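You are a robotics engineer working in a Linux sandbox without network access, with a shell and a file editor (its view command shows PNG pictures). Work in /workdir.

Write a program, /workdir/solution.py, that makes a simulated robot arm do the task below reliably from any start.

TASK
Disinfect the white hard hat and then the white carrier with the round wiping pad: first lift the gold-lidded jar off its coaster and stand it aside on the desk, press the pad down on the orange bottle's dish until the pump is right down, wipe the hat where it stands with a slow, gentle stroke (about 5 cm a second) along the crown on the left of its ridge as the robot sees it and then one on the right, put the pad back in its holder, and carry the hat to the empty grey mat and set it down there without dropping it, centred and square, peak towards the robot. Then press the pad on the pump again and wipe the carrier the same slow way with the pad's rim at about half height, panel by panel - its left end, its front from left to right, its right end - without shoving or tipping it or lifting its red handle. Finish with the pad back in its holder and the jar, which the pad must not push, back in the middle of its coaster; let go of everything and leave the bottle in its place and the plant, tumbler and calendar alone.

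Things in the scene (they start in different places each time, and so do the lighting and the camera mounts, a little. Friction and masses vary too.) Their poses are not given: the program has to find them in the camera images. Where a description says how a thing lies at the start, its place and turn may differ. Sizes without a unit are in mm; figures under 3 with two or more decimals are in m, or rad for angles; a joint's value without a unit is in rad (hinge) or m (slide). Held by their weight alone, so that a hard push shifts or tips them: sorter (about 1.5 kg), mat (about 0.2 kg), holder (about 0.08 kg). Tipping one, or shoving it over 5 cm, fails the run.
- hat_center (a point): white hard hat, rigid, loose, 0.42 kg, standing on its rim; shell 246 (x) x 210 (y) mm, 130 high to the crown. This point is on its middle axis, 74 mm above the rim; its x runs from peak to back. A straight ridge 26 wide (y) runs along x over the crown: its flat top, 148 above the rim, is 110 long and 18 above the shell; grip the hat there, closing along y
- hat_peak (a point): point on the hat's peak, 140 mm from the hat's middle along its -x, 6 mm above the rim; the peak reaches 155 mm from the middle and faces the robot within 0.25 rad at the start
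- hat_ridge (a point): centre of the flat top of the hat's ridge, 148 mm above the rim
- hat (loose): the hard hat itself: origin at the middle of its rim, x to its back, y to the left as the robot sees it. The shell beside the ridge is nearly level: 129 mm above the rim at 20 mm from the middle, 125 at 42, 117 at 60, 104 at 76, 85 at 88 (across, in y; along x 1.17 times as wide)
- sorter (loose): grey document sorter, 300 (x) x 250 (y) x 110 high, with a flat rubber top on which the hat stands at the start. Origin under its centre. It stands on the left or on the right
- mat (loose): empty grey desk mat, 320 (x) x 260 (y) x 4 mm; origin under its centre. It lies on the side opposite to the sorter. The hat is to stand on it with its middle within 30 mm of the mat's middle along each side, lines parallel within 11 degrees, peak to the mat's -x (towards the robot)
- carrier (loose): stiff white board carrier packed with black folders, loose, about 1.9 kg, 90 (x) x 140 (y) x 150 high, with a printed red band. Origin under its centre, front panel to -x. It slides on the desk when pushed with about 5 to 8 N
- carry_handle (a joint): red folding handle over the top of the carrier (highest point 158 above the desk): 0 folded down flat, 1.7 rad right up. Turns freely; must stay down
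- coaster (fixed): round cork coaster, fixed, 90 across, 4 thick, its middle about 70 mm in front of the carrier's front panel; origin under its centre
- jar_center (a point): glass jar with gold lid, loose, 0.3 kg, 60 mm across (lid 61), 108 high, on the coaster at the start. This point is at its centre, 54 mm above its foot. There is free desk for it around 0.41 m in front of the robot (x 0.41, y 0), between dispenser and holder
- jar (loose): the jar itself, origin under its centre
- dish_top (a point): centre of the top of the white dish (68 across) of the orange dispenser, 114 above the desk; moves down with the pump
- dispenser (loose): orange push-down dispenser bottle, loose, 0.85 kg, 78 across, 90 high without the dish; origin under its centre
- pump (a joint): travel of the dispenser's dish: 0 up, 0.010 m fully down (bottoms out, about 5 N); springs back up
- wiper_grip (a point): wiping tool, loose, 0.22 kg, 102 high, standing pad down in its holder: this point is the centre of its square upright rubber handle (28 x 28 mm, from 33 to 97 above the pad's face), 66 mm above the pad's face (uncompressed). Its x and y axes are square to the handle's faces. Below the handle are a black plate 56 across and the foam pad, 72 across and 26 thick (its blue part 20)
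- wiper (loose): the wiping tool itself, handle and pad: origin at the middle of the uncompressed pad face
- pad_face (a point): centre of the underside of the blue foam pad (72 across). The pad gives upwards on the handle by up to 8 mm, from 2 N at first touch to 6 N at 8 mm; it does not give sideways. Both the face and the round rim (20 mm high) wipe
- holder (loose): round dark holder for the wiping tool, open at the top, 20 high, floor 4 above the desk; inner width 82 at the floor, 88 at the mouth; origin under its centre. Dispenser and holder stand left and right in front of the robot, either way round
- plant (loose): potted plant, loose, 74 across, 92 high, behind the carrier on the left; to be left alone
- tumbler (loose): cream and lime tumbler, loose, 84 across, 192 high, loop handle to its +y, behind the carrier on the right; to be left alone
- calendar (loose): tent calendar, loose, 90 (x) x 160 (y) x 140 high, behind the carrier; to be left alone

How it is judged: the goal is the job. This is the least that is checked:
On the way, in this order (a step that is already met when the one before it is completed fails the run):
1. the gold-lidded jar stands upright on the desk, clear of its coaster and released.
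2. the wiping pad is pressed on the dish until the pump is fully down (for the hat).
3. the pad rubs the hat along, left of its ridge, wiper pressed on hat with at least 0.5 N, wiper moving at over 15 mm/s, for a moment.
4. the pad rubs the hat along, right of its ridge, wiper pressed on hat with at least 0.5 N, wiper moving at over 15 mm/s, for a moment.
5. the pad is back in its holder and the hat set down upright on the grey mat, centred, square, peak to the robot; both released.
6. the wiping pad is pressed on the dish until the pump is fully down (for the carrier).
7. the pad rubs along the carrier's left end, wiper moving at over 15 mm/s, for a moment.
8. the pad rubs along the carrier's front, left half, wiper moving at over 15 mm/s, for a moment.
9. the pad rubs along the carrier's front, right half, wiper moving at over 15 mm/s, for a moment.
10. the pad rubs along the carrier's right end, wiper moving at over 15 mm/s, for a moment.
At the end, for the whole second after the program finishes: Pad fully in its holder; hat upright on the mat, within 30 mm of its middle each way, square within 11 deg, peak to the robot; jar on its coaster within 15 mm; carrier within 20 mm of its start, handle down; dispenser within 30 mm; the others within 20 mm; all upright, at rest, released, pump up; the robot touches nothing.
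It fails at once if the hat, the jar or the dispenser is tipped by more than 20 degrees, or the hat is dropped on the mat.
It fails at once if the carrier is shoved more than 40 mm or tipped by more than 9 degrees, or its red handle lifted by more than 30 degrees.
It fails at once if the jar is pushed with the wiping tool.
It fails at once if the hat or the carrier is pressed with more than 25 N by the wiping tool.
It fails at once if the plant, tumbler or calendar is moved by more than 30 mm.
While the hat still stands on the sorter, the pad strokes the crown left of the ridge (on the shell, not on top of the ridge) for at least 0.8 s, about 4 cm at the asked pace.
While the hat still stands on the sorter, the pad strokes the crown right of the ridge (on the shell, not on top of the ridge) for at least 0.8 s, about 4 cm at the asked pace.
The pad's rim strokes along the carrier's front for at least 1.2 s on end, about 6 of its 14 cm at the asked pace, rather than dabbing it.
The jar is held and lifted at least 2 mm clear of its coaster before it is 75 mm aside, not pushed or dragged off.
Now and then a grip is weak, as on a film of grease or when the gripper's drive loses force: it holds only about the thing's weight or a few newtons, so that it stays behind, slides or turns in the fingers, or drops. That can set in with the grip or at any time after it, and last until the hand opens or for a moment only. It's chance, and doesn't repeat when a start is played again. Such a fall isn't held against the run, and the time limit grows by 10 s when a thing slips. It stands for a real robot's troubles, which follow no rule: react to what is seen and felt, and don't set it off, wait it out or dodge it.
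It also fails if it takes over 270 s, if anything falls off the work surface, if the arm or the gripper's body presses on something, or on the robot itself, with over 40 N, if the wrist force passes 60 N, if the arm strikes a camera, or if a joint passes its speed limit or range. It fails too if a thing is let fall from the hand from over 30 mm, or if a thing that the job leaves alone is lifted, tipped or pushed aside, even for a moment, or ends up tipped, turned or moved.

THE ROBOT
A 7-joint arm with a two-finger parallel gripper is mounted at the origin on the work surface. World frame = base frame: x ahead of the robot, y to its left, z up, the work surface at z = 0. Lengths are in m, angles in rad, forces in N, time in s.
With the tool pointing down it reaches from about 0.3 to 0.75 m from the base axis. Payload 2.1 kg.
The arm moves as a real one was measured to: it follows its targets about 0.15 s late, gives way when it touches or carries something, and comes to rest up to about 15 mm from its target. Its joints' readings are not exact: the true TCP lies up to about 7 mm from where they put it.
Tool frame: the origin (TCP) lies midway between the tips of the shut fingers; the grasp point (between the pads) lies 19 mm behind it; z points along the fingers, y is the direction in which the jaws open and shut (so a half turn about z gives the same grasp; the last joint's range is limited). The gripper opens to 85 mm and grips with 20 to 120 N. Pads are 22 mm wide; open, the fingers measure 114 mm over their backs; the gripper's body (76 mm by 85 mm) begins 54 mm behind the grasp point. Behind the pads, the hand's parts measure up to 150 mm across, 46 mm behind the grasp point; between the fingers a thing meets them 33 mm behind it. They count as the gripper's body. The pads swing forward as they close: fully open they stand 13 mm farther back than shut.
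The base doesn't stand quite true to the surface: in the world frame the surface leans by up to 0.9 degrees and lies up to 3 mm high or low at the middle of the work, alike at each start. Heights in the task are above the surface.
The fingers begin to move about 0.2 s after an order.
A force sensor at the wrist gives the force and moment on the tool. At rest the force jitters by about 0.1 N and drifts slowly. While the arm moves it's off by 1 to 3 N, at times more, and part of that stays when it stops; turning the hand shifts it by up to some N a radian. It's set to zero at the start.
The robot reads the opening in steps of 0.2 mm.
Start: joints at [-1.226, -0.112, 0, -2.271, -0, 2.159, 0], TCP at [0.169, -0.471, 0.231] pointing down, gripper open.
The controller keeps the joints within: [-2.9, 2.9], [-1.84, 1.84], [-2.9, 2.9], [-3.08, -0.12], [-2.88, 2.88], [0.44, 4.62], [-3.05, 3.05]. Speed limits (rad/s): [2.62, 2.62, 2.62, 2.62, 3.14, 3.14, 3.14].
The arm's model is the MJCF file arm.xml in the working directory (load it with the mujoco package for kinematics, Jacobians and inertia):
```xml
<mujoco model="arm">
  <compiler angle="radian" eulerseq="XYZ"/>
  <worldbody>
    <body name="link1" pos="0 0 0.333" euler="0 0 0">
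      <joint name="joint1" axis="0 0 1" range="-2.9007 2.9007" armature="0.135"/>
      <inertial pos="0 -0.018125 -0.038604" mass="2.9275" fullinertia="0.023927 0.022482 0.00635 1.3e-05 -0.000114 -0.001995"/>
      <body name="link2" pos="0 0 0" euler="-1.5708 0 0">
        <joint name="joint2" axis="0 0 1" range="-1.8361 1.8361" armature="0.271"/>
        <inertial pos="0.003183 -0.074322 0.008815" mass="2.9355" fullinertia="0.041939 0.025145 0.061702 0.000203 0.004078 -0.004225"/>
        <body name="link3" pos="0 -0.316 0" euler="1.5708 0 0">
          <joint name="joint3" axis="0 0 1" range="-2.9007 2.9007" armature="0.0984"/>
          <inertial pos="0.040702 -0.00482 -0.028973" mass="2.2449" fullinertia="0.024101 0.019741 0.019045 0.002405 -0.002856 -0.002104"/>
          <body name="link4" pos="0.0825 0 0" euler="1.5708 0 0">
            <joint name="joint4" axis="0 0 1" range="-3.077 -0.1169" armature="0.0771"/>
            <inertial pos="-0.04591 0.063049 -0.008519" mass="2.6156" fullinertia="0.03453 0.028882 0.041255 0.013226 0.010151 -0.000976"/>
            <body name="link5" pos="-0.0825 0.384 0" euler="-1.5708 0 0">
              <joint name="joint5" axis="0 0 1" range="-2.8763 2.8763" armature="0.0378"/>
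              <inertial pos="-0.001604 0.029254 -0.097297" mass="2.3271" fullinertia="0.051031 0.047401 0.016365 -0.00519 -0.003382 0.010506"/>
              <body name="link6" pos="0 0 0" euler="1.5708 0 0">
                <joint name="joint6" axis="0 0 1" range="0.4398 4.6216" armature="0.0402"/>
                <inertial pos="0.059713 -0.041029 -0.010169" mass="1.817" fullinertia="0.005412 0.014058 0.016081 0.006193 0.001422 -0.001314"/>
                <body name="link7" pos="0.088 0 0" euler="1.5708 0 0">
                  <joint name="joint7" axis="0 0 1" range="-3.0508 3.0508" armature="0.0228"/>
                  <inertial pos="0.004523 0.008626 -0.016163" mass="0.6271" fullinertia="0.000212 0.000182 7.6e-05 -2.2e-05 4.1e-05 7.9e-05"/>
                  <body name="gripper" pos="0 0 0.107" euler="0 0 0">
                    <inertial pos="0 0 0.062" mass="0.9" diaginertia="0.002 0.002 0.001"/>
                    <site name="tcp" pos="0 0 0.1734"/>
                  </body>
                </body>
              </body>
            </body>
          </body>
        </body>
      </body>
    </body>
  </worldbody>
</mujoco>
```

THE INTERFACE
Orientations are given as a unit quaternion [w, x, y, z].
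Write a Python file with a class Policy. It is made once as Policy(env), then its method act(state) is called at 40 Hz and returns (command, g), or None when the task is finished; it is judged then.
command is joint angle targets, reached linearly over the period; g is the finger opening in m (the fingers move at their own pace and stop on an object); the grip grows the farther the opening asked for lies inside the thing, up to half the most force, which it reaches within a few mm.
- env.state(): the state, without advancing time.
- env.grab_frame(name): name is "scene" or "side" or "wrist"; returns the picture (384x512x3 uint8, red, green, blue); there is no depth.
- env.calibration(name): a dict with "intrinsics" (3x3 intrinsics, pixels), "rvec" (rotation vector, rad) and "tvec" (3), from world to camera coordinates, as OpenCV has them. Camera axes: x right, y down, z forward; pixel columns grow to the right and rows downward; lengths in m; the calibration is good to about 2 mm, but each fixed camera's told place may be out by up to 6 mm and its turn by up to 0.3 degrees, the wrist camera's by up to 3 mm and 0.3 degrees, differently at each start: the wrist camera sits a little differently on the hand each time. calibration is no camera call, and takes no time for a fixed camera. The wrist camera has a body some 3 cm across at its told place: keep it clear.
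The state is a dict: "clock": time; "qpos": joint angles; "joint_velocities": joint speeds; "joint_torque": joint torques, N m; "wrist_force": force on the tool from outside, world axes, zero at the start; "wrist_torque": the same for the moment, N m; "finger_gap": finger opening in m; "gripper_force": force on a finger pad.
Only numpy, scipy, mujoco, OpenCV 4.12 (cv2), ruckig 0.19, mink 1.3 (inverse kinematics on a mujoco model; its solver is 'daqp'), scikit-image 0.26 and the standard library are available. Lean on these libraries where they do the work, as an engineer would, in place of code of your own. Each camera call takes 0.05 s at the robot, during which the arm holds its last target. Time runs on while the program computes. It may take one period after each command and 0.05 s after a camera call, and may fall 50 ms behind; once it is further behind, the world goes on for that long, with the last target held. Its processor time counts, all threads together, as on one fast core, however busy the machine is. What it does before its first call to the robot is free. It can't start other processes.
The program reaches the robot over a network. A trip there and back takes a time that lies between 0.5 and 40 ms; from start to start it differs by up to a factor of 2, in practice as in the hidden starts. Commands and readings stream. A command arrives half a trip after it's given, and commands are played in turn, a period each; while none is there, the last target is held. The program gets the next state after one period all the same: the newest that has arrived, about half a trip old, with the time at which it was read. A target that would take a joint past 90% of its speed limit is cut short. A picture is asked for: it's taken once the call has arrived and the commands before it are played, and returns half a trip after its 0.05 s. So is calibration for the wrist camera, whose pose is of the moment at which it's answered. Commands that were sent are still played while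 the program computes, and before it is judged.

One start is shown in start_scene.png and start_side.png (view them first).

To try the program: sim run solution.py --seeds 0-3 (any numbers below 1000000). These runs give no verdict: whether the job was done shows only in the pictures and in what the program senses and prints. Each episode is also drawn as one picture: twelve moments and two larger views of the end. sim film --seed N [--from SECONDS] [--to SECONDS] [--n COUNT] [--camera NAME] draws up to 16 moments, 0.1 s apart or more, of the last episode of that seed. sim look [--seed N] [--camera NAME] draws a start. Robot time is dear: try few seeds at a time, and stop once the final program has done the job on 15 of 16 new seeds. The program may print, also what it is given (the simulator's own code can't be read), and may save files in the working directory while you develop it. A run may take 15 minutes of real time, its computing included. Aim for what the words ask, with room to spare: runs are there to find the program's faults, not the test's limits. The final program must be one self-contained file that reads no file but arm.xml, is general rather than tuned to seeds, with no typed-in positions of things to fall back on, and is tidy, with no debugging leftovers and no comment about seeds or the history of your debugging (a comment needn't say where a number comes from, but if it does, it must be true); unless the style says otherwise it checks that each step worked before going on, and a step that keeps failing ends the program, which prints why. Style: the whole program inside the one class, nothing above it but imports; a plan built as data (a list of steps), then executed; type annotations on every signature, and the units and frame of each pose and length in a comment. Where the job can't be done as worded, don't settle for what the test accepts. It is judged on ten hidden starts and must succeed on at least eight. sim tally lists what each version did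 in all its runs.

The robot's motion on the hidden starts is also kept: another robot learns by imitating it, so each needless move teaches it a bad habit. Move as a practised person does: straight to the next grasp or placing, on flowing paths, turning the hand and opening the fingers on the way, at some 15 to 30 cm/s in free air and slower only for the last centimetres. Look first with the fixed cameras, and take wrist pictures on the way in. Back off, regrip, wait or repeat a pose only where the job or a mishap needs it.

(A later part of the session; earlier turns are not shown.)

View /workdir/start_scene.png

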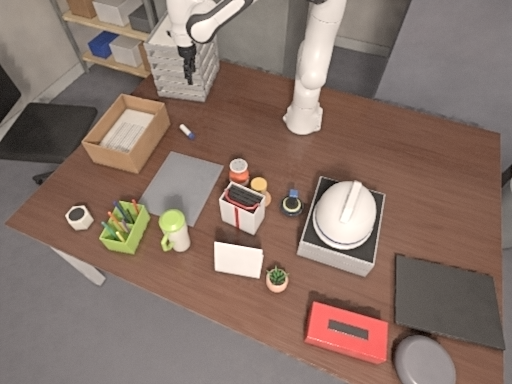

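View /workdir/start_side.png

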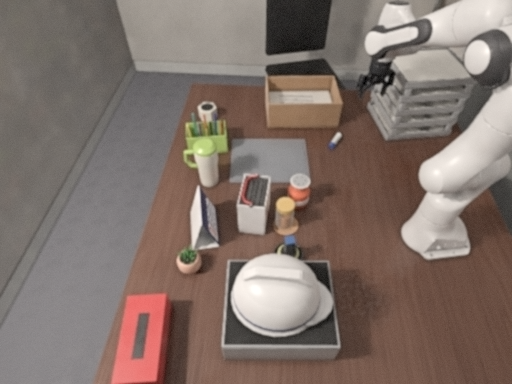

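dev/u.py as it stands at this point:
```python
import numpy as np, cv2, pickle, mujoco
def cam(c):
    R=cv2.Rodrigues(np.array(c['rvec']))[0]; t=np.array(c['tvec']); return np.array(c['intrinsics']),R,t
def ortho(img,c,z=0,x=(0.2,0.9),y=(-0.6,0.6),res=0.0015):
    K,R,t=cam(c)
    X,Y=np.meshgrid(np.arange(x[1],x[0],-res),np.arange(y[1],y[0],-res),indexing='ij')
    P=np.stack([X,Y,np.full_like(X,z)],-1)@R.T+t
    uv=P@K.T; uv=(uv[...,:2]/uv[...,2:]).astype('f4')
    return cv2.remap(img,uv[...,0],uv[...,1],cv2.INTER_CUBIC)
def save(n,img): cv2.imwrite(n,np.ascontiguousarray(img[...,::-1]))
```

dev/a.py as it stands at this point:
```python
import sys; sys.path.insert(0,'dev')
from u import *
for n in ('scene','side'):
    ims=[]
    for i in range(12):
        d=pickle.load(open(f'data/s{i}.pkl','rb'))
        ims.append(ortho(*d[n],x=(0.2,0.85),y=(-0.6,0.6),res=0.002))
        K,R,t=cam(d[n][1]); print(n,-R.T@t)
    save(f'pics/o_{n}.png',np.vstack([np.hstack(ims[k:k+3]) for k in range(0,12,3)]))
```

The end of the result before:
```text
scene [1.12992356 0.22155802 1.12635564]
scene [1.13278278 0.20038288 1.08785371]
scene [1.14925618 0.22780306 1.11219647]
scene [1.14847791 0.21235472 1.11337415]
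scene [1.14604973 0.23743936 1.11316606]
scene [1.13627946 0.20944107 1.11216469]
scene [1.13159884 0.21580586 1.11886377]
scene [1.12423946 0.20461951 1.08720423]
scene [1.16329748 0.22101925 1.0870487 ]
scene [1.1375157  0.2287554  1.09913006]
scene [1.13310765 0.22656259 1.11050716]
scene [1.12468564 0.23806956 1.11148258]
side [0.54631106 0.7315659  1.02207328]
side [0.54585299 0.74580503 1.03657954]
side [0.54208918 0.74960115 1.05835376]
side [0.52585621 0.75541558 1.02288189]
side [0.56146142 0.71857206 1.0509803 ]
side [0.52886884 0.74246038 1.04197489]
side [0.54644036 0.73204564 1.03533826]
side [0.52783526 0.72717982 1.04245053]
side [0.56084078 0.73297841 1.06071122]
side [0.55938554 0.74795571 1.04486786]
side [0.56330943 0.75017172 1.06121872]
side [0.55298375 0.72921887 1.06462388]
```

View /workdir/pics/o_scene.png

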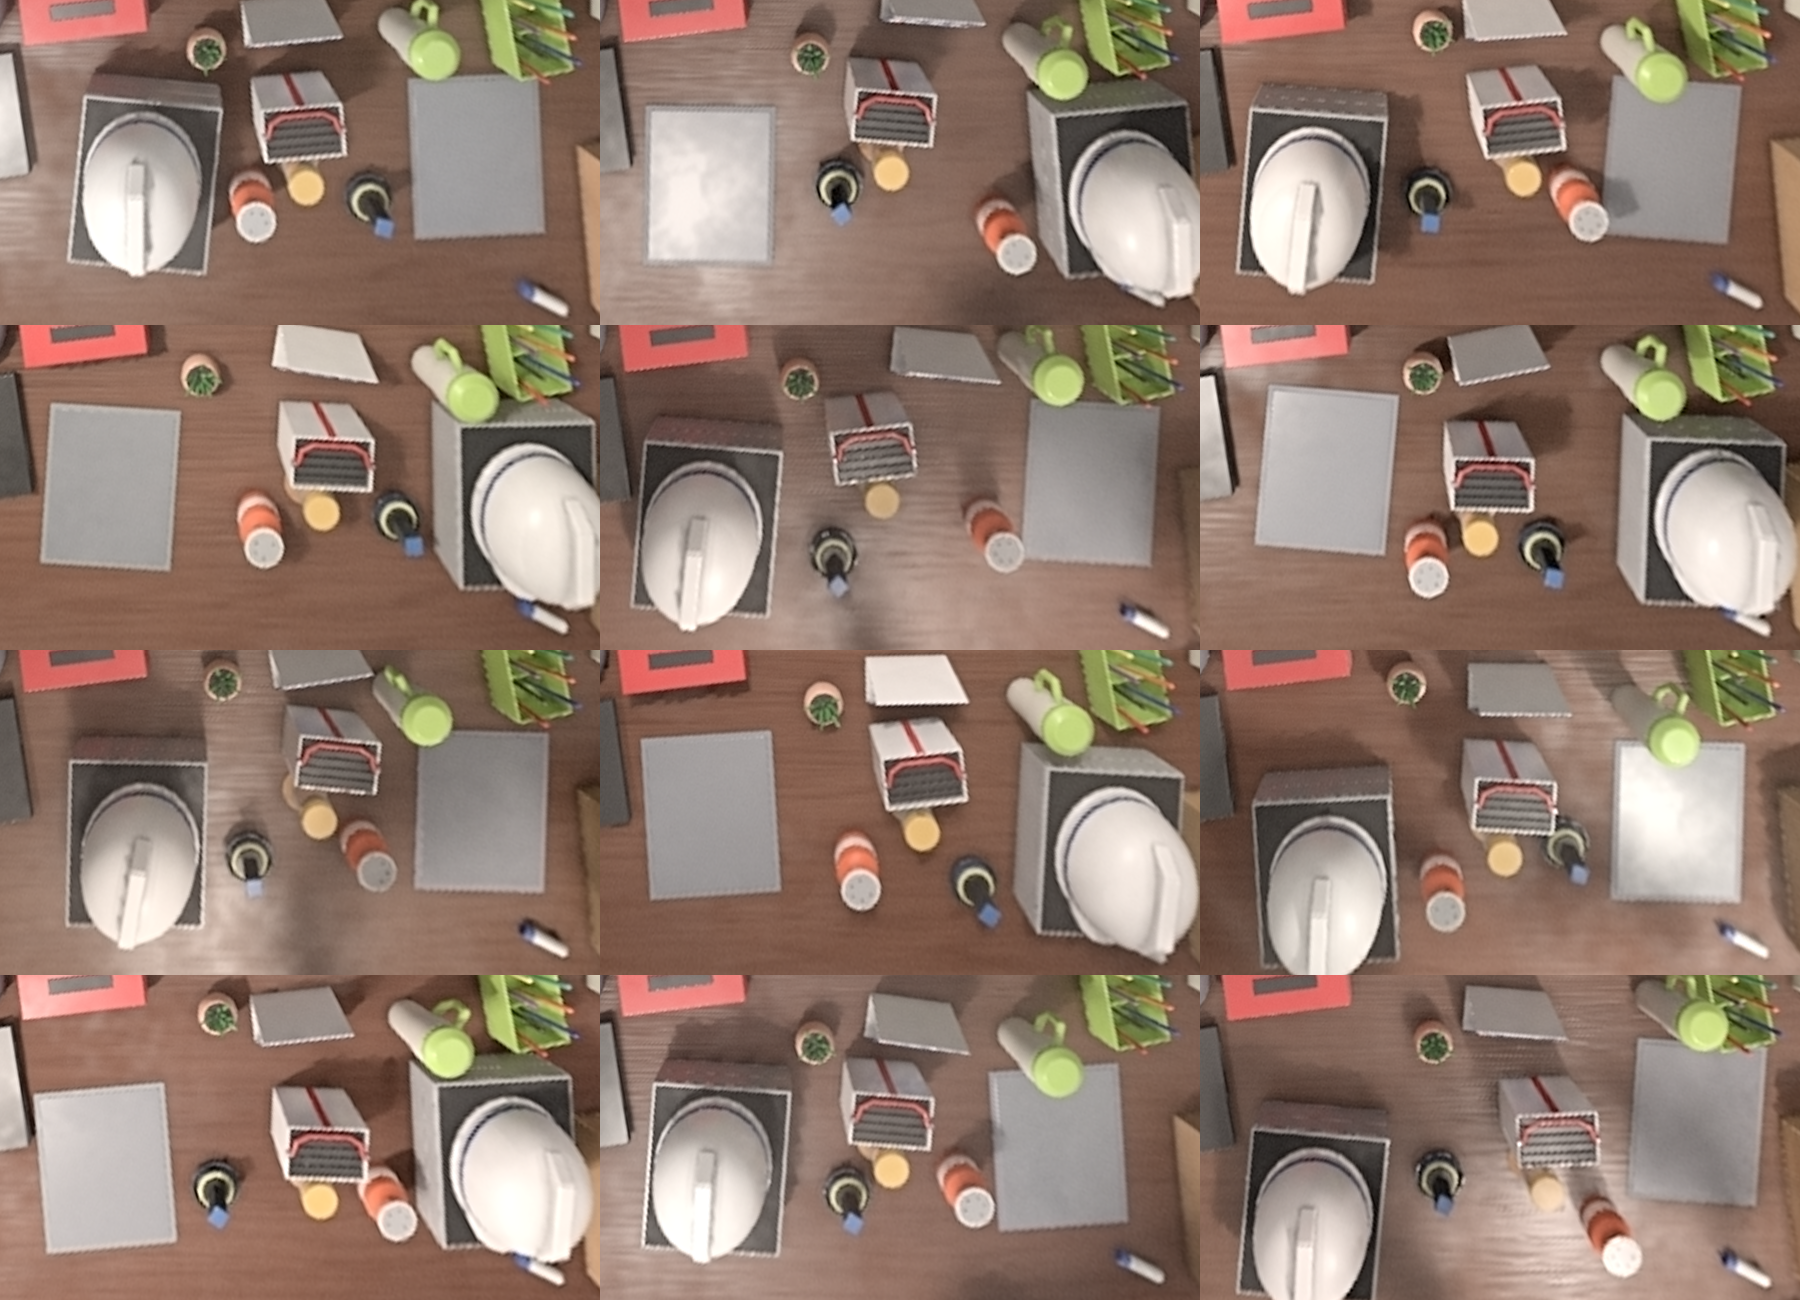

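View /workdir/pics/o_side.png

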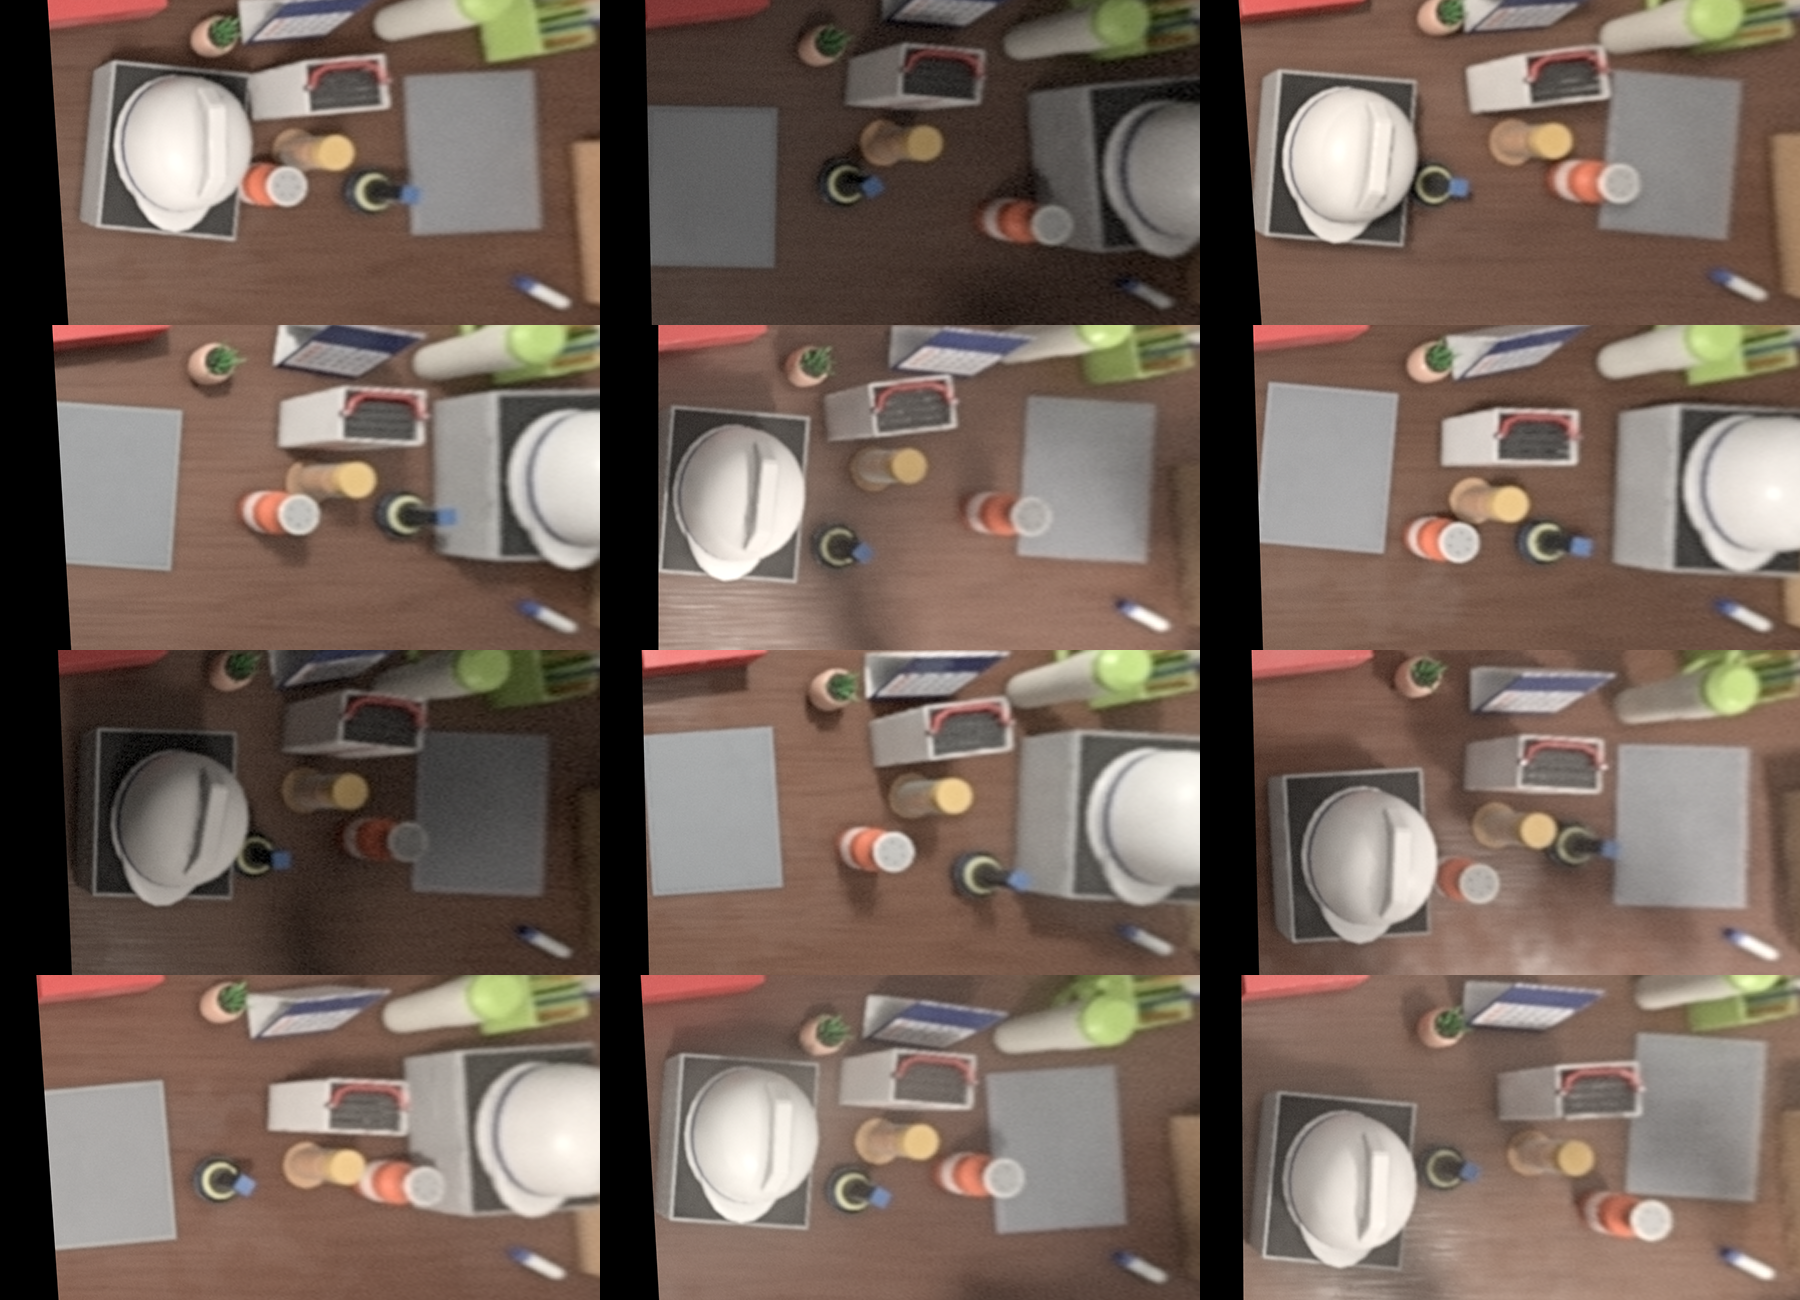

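```bash
cd /workdir; cat > dev/probe1.py <<'E'
import numpy as np, pickle, mujoco, mink, hashlib
from scipy.spatial.transform import Rotation as Rot
class Policy:
    def __init__(s, env):
        s.env=env; s.m=mujoco.MjModel.from_xml_path('arm.xml'); s.cfg=mink.Configuration(s.m)
        s.task=mink.FrameTask('tcp','site',1.0,1.0); s.post=mink.PostureTask(s.m,cost=[0,0,0.05,0,0,0,0]); s.post.set_target(np.zeros(7))
        s.gen=s.run(); s.log=[]; s.pics=[]; s.g=0.085
    def act(s,st):
        s.st=st
        r=next(s.gen,None)
        if r is not None: s.log.append((st,r))
        return r
    def ik(s,p,yaw):
        R=Rot.from_euler('z',yaw).as_matrix()@np.diag([1,-1,-1.])
        s.task.set_target(mink.SE3.from_rotation_and_translation(mink.SO3.from_matrix(R),p))
        for i in range(2):
            s.cfg.integrate_inplace(mink.solve_ik(s.cfg,[s.task,s.post],1.0,'daqp',1e-6),1.0)
        return s.cfg.q.copy()
    def mv(s,p,yaw,T,hold=0.6):
        a=s.x; b=np.r_[p,yaw]; n=int(T*40)
        for i in range(n+int(hold*40)):
            u=min(1,(i+1)/n); u=u**3*(10-15*u+6*u*u); s.x=a+(b-a)*u
            yield s.ik(s.x[:3],s.x[3]),s.g
    def pic(s,n='wrist'):
        s.pics.append((n,s.env.grab_frame(n),s.env.calibration(n),s.st))
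    def run(s):
        s.cfg.update(s.st['qpos']); s.x=np.array([0.169,-0.471,0.231,-1.226])
        s.pic('scene'); s.pic('side')
        yield from s.mv([0.25,-0.35,0.36],-1.0,1.0,0)
        yield from s.mv([0.45,0,0.33],0,2); s.pic()
        yield from s.mv([0.52,0,0.22],0,1); s.pic()
        yield from s.mv([0.52,0.08,0.22],0,2.0); s.pic()
        yield from s.mv([0.44,0.08,0.22],0,2.0); s.pic()
        yield from s.mv([0.44,-0.12,0.20],0,1.2); s.pic()
        yield from s.mv([0.44,-0.12,0.20],1.57,1.5); s.pic()
        s.g=0.028
        yield from s.mv([0.44,0.0,0.38],0,1.5); s.pic()
        yield from s.mv([0.5,0.3,0.40],0,1.5); s.pic(); s.pic('scene'); s.pic('side')
        s.g=0.085
        yield from s.mv([0.5,0.3,0.33],0,1.0); s.pic()
        yield from s.mv([0.5,-0.3,0.38],0,2.5); s.pic()
        pickle.dump((s.log,s.pics),open('data/p1_%s.pkl'%hashlib.md5(s.pics[0][1].tobytes()).hexdigest()[:6],'wb'))
E
sim run dev/probe1.py --seeds 0-1; ls data pics
cat > dev/a.py <<'E'
import sys,glob; sys.path.insert(0,'dev')
from u import *
for k,f in enumerate(sorted(glob.glob('data/p1_*'))):
    log,pics=pickle.load(open(f,'rb'))
    ims=[p[1] for p in pics[2:]]
    save(f'pics/w{k}.png',np.vstack([np.hstack(ims[k:k+4]) for k in range(0,12,4)]))
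E
python dev/a.py
```

View /workdir/pics/w0.png

View /workdir/pics/w1.png

```text
seed 0: ran (25.42 s)
  peaks (forces smoothed over 0.04 s; joint_speed as a share of its limit): {'wrist_N': 2.3, 'joint_speed': 0.71}
seed 1: ran (25.36 s)
  peaks (forces smoothed over 0.04 s; joint_speed as a share of its limit): {'wrist_N': 2.31, 'joint_speed': 0.71}
seed 0 drawn, picture: /workdir/pics/film_14_0.png
seed 1 drawn, picture: /workdir/pics/film_14_1.png
2 run
data:
map0.txt
p1_379f74.pkl
p1_39e9e6.pkl
s0.pkl
s1.pkl
s10.pkl
s11.pkl
s2.pkl
s3.pkl
s4.pkl
s5.pkl
s6.pkl
s7.pkl
s8.pkl
s9.pkl

pics:
film_14_0.png
film_14_1.png
look_1.png
look_2.png
look_3.png
o_scene.png
o_side.png
```

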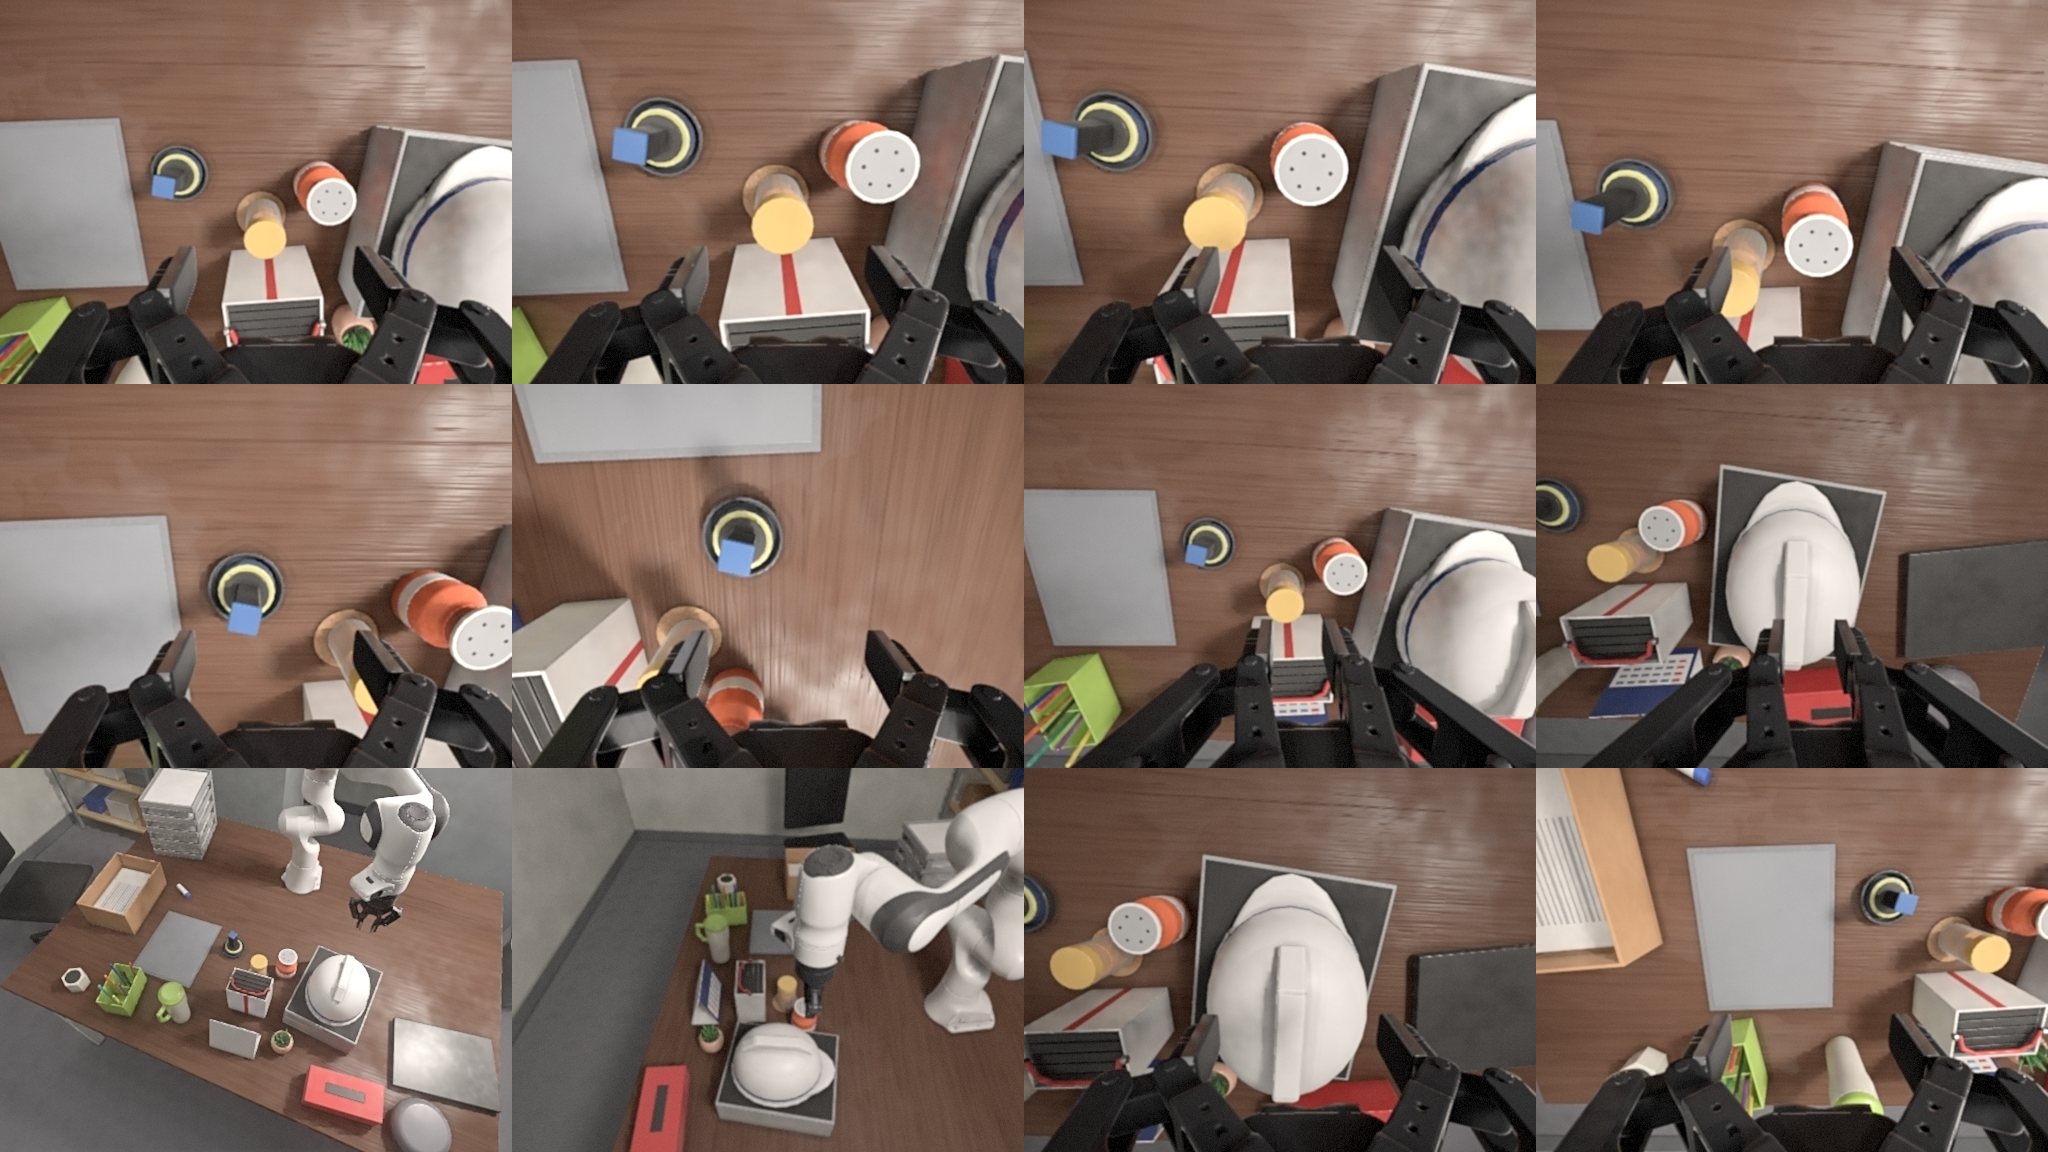

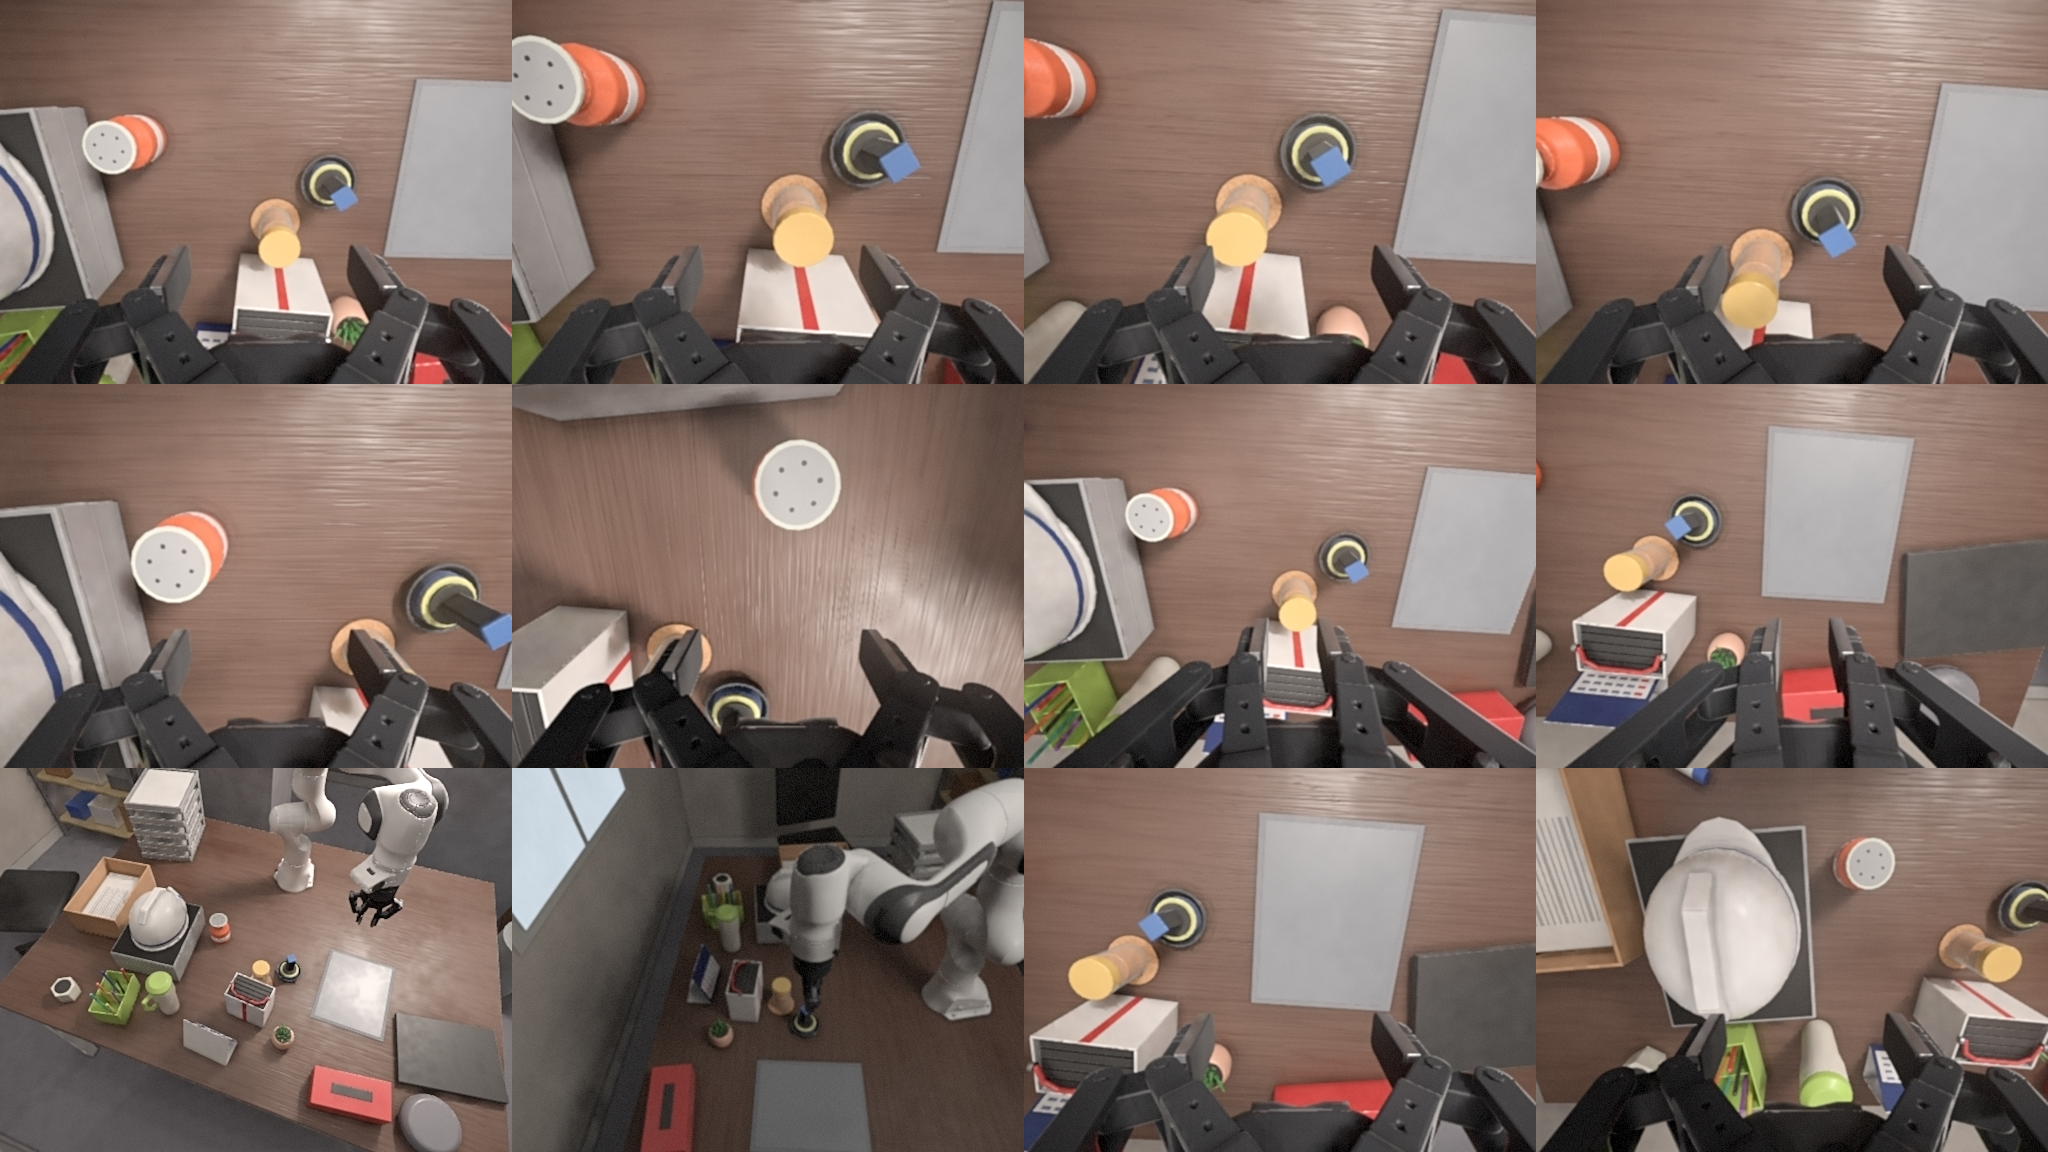

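```bash
cd /workdir; cat >> dev/u.py <<'E'
M=mujoco.MjModel.from_xml_path('/workdir/arm.xml'); D=mujoco.MjData(M)
def fk(q):
    D.qpos[:]=q; mujoco.mj_forward(M,D); return D.site_xpos[0].copy(),D.site_xmat[0].reshape(3,3).copy()
def jac(q):
    fk(q); J=np.zeros((6,7)); mujoco.mj_jacSite(M,D,J[:3],J[3:],0); return J
def plot(name,t,panels,W=1700,H=220,marks=()):
    out=[]; cols=[(220,0,0),(0,150,0),(0,0,230),(200,140,0),(160,0,160),(0,160,160),(80,80,80)]
    t=np.asarray(t)
    for title,Y in panels:
        Y=np.asarray(Y,float).reshape(len(t),-1); im=np.full((H,W,3),255,'u1'); lo,hi=np.nanmin(Y),np.nanmax(Y)+1e-9
        X=(60+(t-t[0])/(t[-1]-t[0])*(W-70))
        st=10**np.floor(np.log10((hi-lo)/2)); st*= 1 if (hi-lo)/st<9 else 2
        for v in np.arange(np.ceil(lo/st)*st,hi,st):
            y=int(H-10-(v-lo)/(hi-lo)*(H-25)); cv2.line(im,(60,y),(W,y),(215,215,215)); cv2.putText(im,f'{v:.4g}',(2,y+4),0,0.4,(0,0,0))
        for v in np.arange(np.ceil(t[0]),t[-1],max(1,int((t[-1]-t[0])/30))):
            x=int(np.interp(v,t,X)); cv2.line(im,(x,0),(x,H),(225,225,225)); cv2.putText(im,f'{v:.0f}',(x,H-1),0,0.35,(0,0,0))
        for k in range(Y.shape[1]):
            cv2.polylines(im,[np.c_[X,H-10-(np.nan_to_num(Y[:,k],nan=lo)-lo)/(hi-lo)*(H-25)].astype('i4')],False,cols[k%7],1,cv2.LINE_AA)
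        cv2.putText(im,title,(70,12),0,0.5,(0,0,0)); out.append(im)
    save(name,np.vstack(out))
E
cat > dev/a.py <<'E'
import sys,glob; sys.path.insert(0,'dev')
from u import *
np.set_printoptions(precision=3,suppress=True,linewidth=150)
for f in sorted(glob.glob('data/p1_*')):
    log,pics=pickle.load(open(f,'rb'))
    t=np.array([l[0]['clock'] for l in log]); q=np.array([l[0]['qpos'] for l in log]); qc=np.array([l[1][0] for l in log])
    v=np.array([l[0]['joint_velocities'] for l in log]); tau=np.array([l[0]['joint_torque'] for l in log]); F=np.array([l[0]['wrist_force'] for l in log])
    p=np.array([fk(x)[0] for x in q]); pc=np.array([fk(x)[0] for x in qc])
    g=[]
    for x in q: fk(x); g.append(D.qfrc_bias.copy())
    print(np.diff(t)[np.diff(t)>0.026])
    for j in range(7):
        e=qc[:-2,j]-q[2:,j]; vv=v[2:,j]; m=abs(vv)>0.03
        if m.sum()>10:
            A=np.c_[vv,np.sign(vv),np.gradient(vv,0.025)][m]; c=np.linalg.lstsq(A,e[m],rcond=None)[0]; print(j,c*[1,1000,1],np.std(A@c-e[m])*1000)
plot('pics/p.png',t,[('pc',pc),('err mm',(pc-p)*1000),('qerr mrad',np.clip((qc-q)*1000,-40,40)),('v',np.clip(v,-.3,.3)),('F',F),('tau-g',np.clip(tau-g,-4,4)),('T',[l[0]['wrist_torque'] for l in log])])
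E
python dev/a.py
```

View /workdir/pics/p.png

```text
[0.142 0.1   0.1   0.092 0.092 0.092 0.092 0.1   0.208 0.092]
0 [ 0.126 15.085  0.007] 4.466525037414771
1 [ 0.148 15.097  0.019] 12.62886833693542
2 [  0.326 -19.28    0.016] 8.387124896273942
3 [ 0.207 10.492  0.013] 12.122233943853063
5 [ 0.112 31.108  0.01 ] 13.225868251939325
6 [ 0.168 10.082  0.009] 13.192029247388634
[0.133 0.092 0.092 0.092 0.083 0.083 0.083 0.092 0.2   0.092]
0 [ 0.126 15.193  0.007] 4.455930269730483
1 [ 0.148 14.951  0.019] 12.618721613677902
2 [  0.315 -18.49    0.016] 8.422948455270271
3 [ 0.207 10.62   0.013] 12.104055514684475
5 [ 0.113 31.026  0.01 ] 13.069391082400166
6 [ 0.168 10.018  0.009] 13.2034249939138
```

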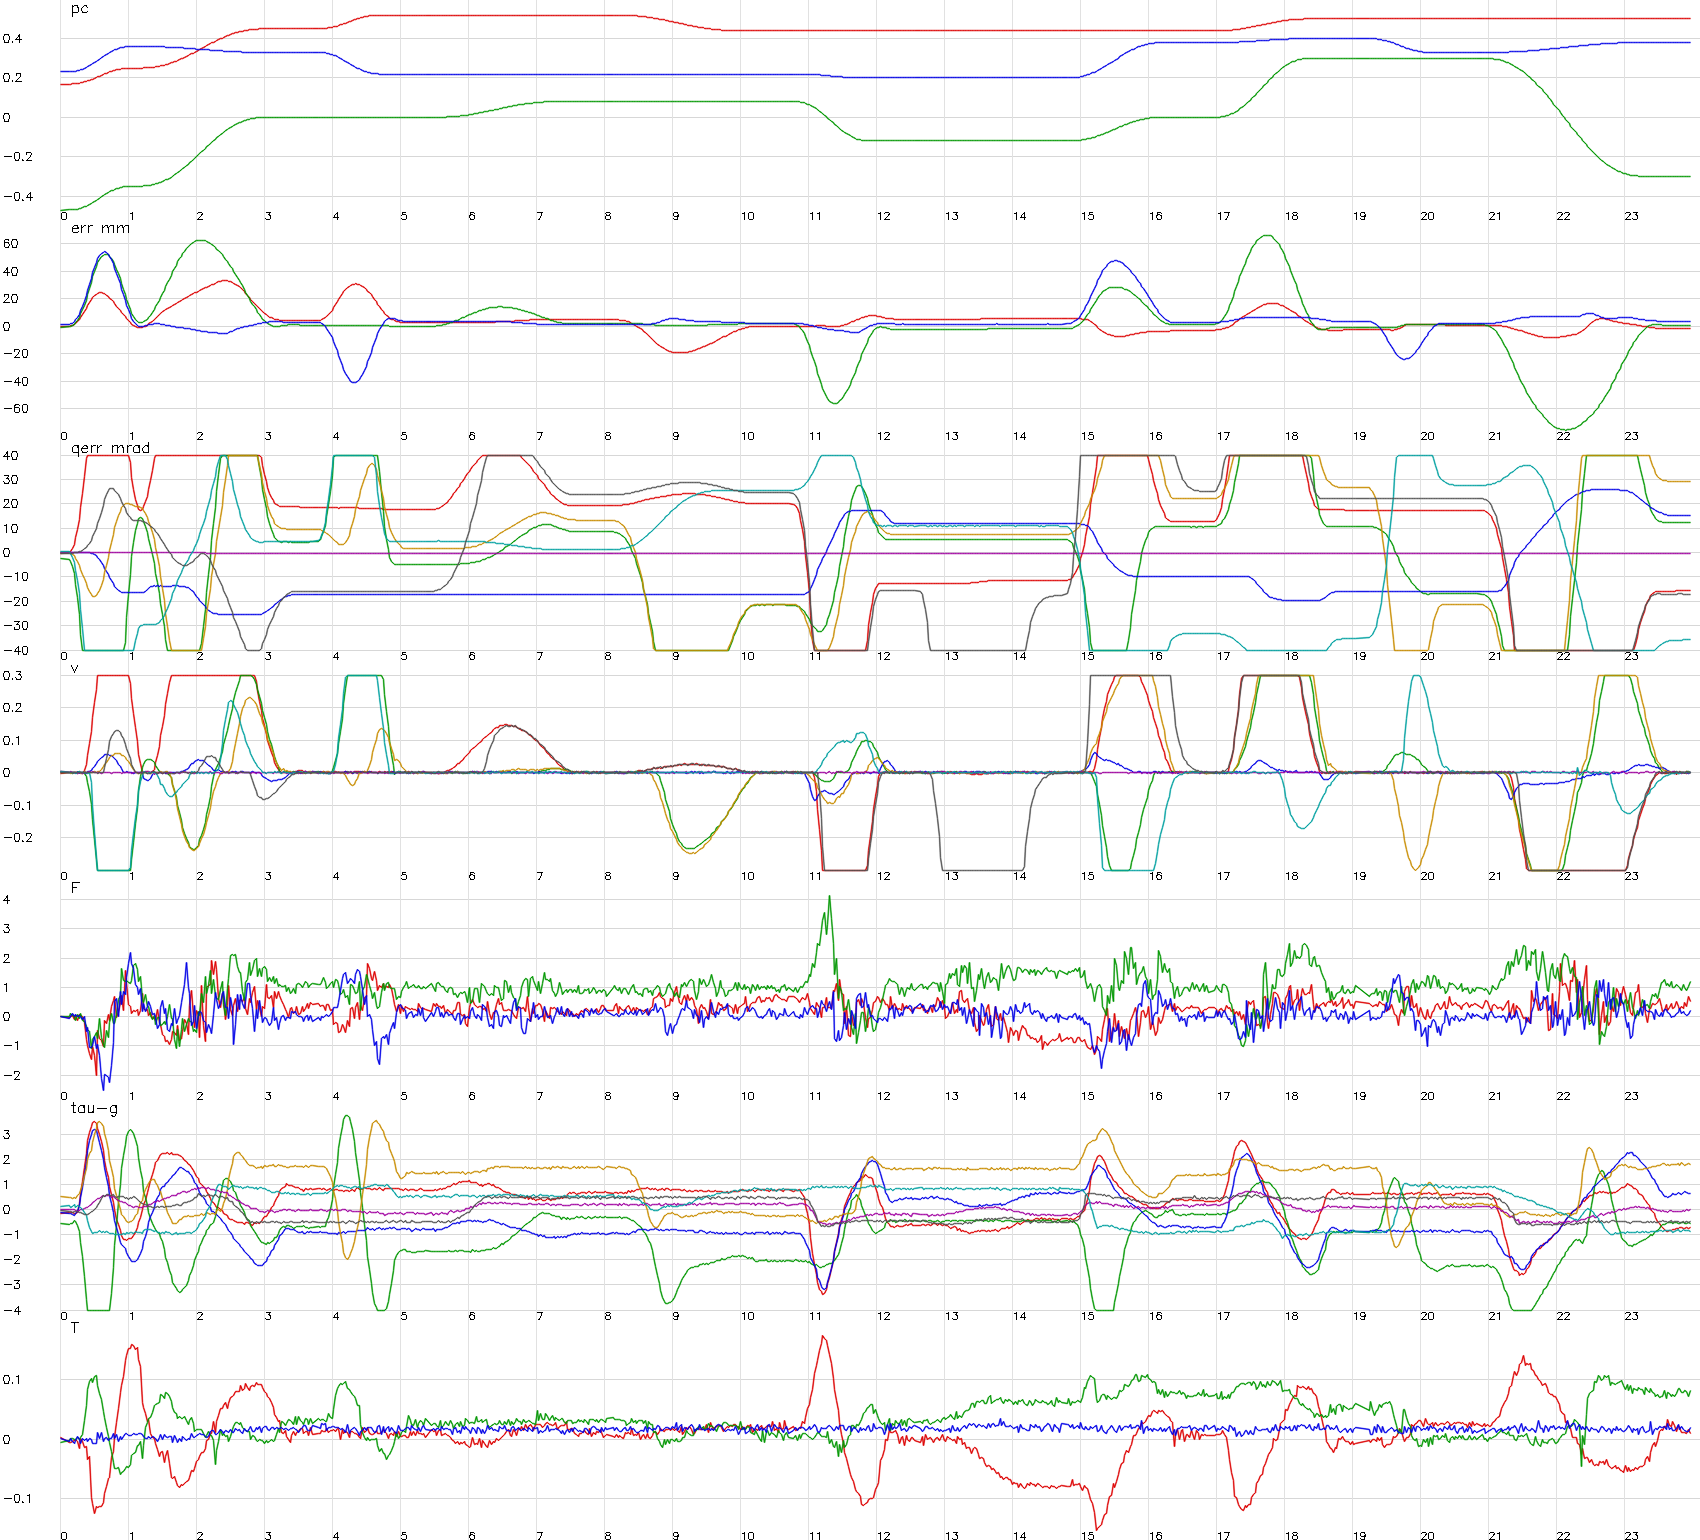

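```bash
cd /workdir; cat > dev/a.py <<'E'
import sys,glob; sys.path.insert(0,'dev')
from u import *
np.set_printoptions(precision=3,suppress=True,linewidth=170)
for f in sorted(glob.glob('data/p1_*')):
    log,pics=pickle.load(open(f,'rb'))
    t=np.array([l[0]['clock'] for l in log]); q=np.array([l[0]['qpos'] for l in log]); qc=np.array([l[1][0] for l in log])
    v=np.array([l[0]['joint_velocities'] for l in log]); tau=np.array([l[0]['joint_torque'] for l in log])
    g=[];Js=[]
    for x in q: Js.append(jac(x)); g.append(D.qfrc_bias.copy())
    g=np.array(g)
    best=None
    for dl in (0.5,1,1.5,2,2.5,3,3.5):
        qd=np.array([np.interp(np.arange(len(t))-dl,np.arange(len(t)),qc[:,j]) for j in range(7)]).T
        A=[];b=[]
        for i in range(5,len(t)):
            e=qd[i]-q[i]; J=Js[i]; Jp,Jr=J[:3],J[3:]
            A.append(np.c_[np.diag(e),np.diag(-v[i]),Jp.T@Jp@e,Jr.T@Jr@e,-Jp.T@Jp@v[i],-Jr.T@Jr@v[i],Jp[2]]); b.append(tau[i]-g[i])
        A=np.vstack(A); b=np.hstack(b); c=np.linalg.lstsq(A,b,rcond=None)[0]; r=(A@c-b).reshape(-1,7)
        print(dl,c,r.std())
    a=np.gradient(v,t,axis=0); res=[]
    for i in range(len(t)):
        D.qpos[:]=q[i]; D.qvel[:]=v[i]; D.qacc[:]=a[i]; mujoco.mj_inverse(M,D); res.append(tau[i]-D.qfrc_inverse); D.qvel[:]=0
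    res=np.array(res)
    for j in range(7):
        m=abs(v[:,j])>0.02
        if m.sum()>10:
            A=np.c_[np.sign(v[m,j]),v[m,j],np.ones(m.sum())]; c=np.linalg.lstsq(A,res[m,j],rcond=None)[0]; print(j,c,np.std(A@c-res[m,j]))
E
python dev/a.py
```

```text
0.5 [  29.563   44.419   57.344   11.958 -107.263   19.917    7.615    6.441    7.303   -5.234    2.232  -19.596    3.042    1.074  237.207    2.548   28.242    0.785
    1.264] 0.35981761002548945
1 [ 30.808  47.421  58.202  13.096 -87.093  20.855   9.073   6.367   7.59   -4.658   2.547 -20.791   3.178   1.279 267.768   2.627  29.612   0.771   1.154] 0.3403480242565061
1.5 [ 31.599  50.622  59.175  14.189 -66.548  21.771  10.639   6.183   7.84   -4.167   2.827 -21.819   3.277   1.466 299.238   2.61   30.355   0.738   1.043] 0.32313459051717947
2 [ 32.06   54.283  60.405  15.156 -42.466  22.75   12.431   5.936   8.127  -3.797   3.084 -22.707   3.384   1.653 335.509   2.478  30.928   0.685   0.918] 0.30739656042574276
2.5 [ 31.991  58.157  61.719  15.974 -19.589  23.704  14.152   5.595   8.356  -3.569   3.276 -23.254   3.441   1.781 370.279   2.209  30.462   0.613   0.8  ] 0.29676250886331795
3 [ 31.457  62.572  63.308  16.52    5.833  24.735  15.904   5.2     8.608  -3.589   3.414 -23.454   3.494   1.869 407.872   1.774  29.456   0.522   0.675] 0.2921932127990007
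3.5 [ 30.525  66.993  64.814  16.886  27.718  25.685  17.318   4.759   8.741  -3.762   3.473 -23.224   3.474   1.862 440.225   1.247  27.111   0.429   0.57 ] 0.29481020176930994
0 [ 0.754 -0.459  0.094] 0.13709668247364573
1 [ 1.02  -0.077 -1.266] 0.24597872683408675
2 [ 0.508  1.46  -0.052] 0.27032926441780625
3 [ 0.973 -0.093  0.788] 0.09073193265070119
5 [ 0.901 -0.037  0.036] 0.055745709120249835
6 [ 0.518 -0.047 -0.004] 0.04373813599831515
0.5 [  29.668   44.41    57.216   12.032 -103.024   19.82     7.541    6.46     7.297   -5.284    2.247  -23.485    3.039    1.061  237.295    2.646   28.25     0.806
    1.26 ] 0.35961446496307164
1 [ 30.929  47.406  58.069  13.187 -83.094  20.75    8.991   6.387   7.584  -4.7     2.566 -24.488   3.175   1.266 267.864   2.734  29.62    0.793   1.15 ] 0.34009307432955815
1.5 [ 31.734  50.602  59.037  14.295 -62.767  21.659  10.55    6.204   7.834  -4.204   2.849 -25.199   3.274   1.452 299.342   2.724  30.361   0.76    1.039] 0.32284401415373903
2 [ 32.206  54.258  60.263  15.276 -38.9    22.632  12.336   5.957   8.12   -3.83    3.107 -25.551   3.382   1.64  335.624   2.597  30.935   0.706   0.914] 0.3070807117225759
2.5 [ 32.143  58.131  61.576  16.101 -16.187  23.584  14.053   5.615   8.349  -3.602   3.3   -25.476   3.44    1.768 370.404   2.329  30.469   0.633   0.796] 0.2964577907344167
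3 [ 31.609  62.547  63.166  16.652   9.103  24.616  15.802   5.218   8.601  -3.627   3.438 -24.817   3.495   1.857 408.011   1.89   29.464   0.54    0.671] 0.2919312660555066
3.5 [ 30.672  66.975  64.675  17.014  30.942  25.569  17.217   4.774   8.735  -3.807   3.495 -23.801   3.476   1.851 440.377   1.355  27.119   0.444   0.566] 0.2946276643804377
0 [ 0.755 -0.459  0.094] 0.13306097824227048
1 [ 1.02  -0.071 -1.27 ] 0.2432394305483121
2 [ 0.512  1.402 -0.047] 0.26660844242416915
3 [ 0.975 -0.104  0.787] 0.08988212457803019
5 [ 0.903 -0.05   0.039] 0.05424361498403614
6 [ 0.517 -0.048 -0.004] 0.04403433058140557
```

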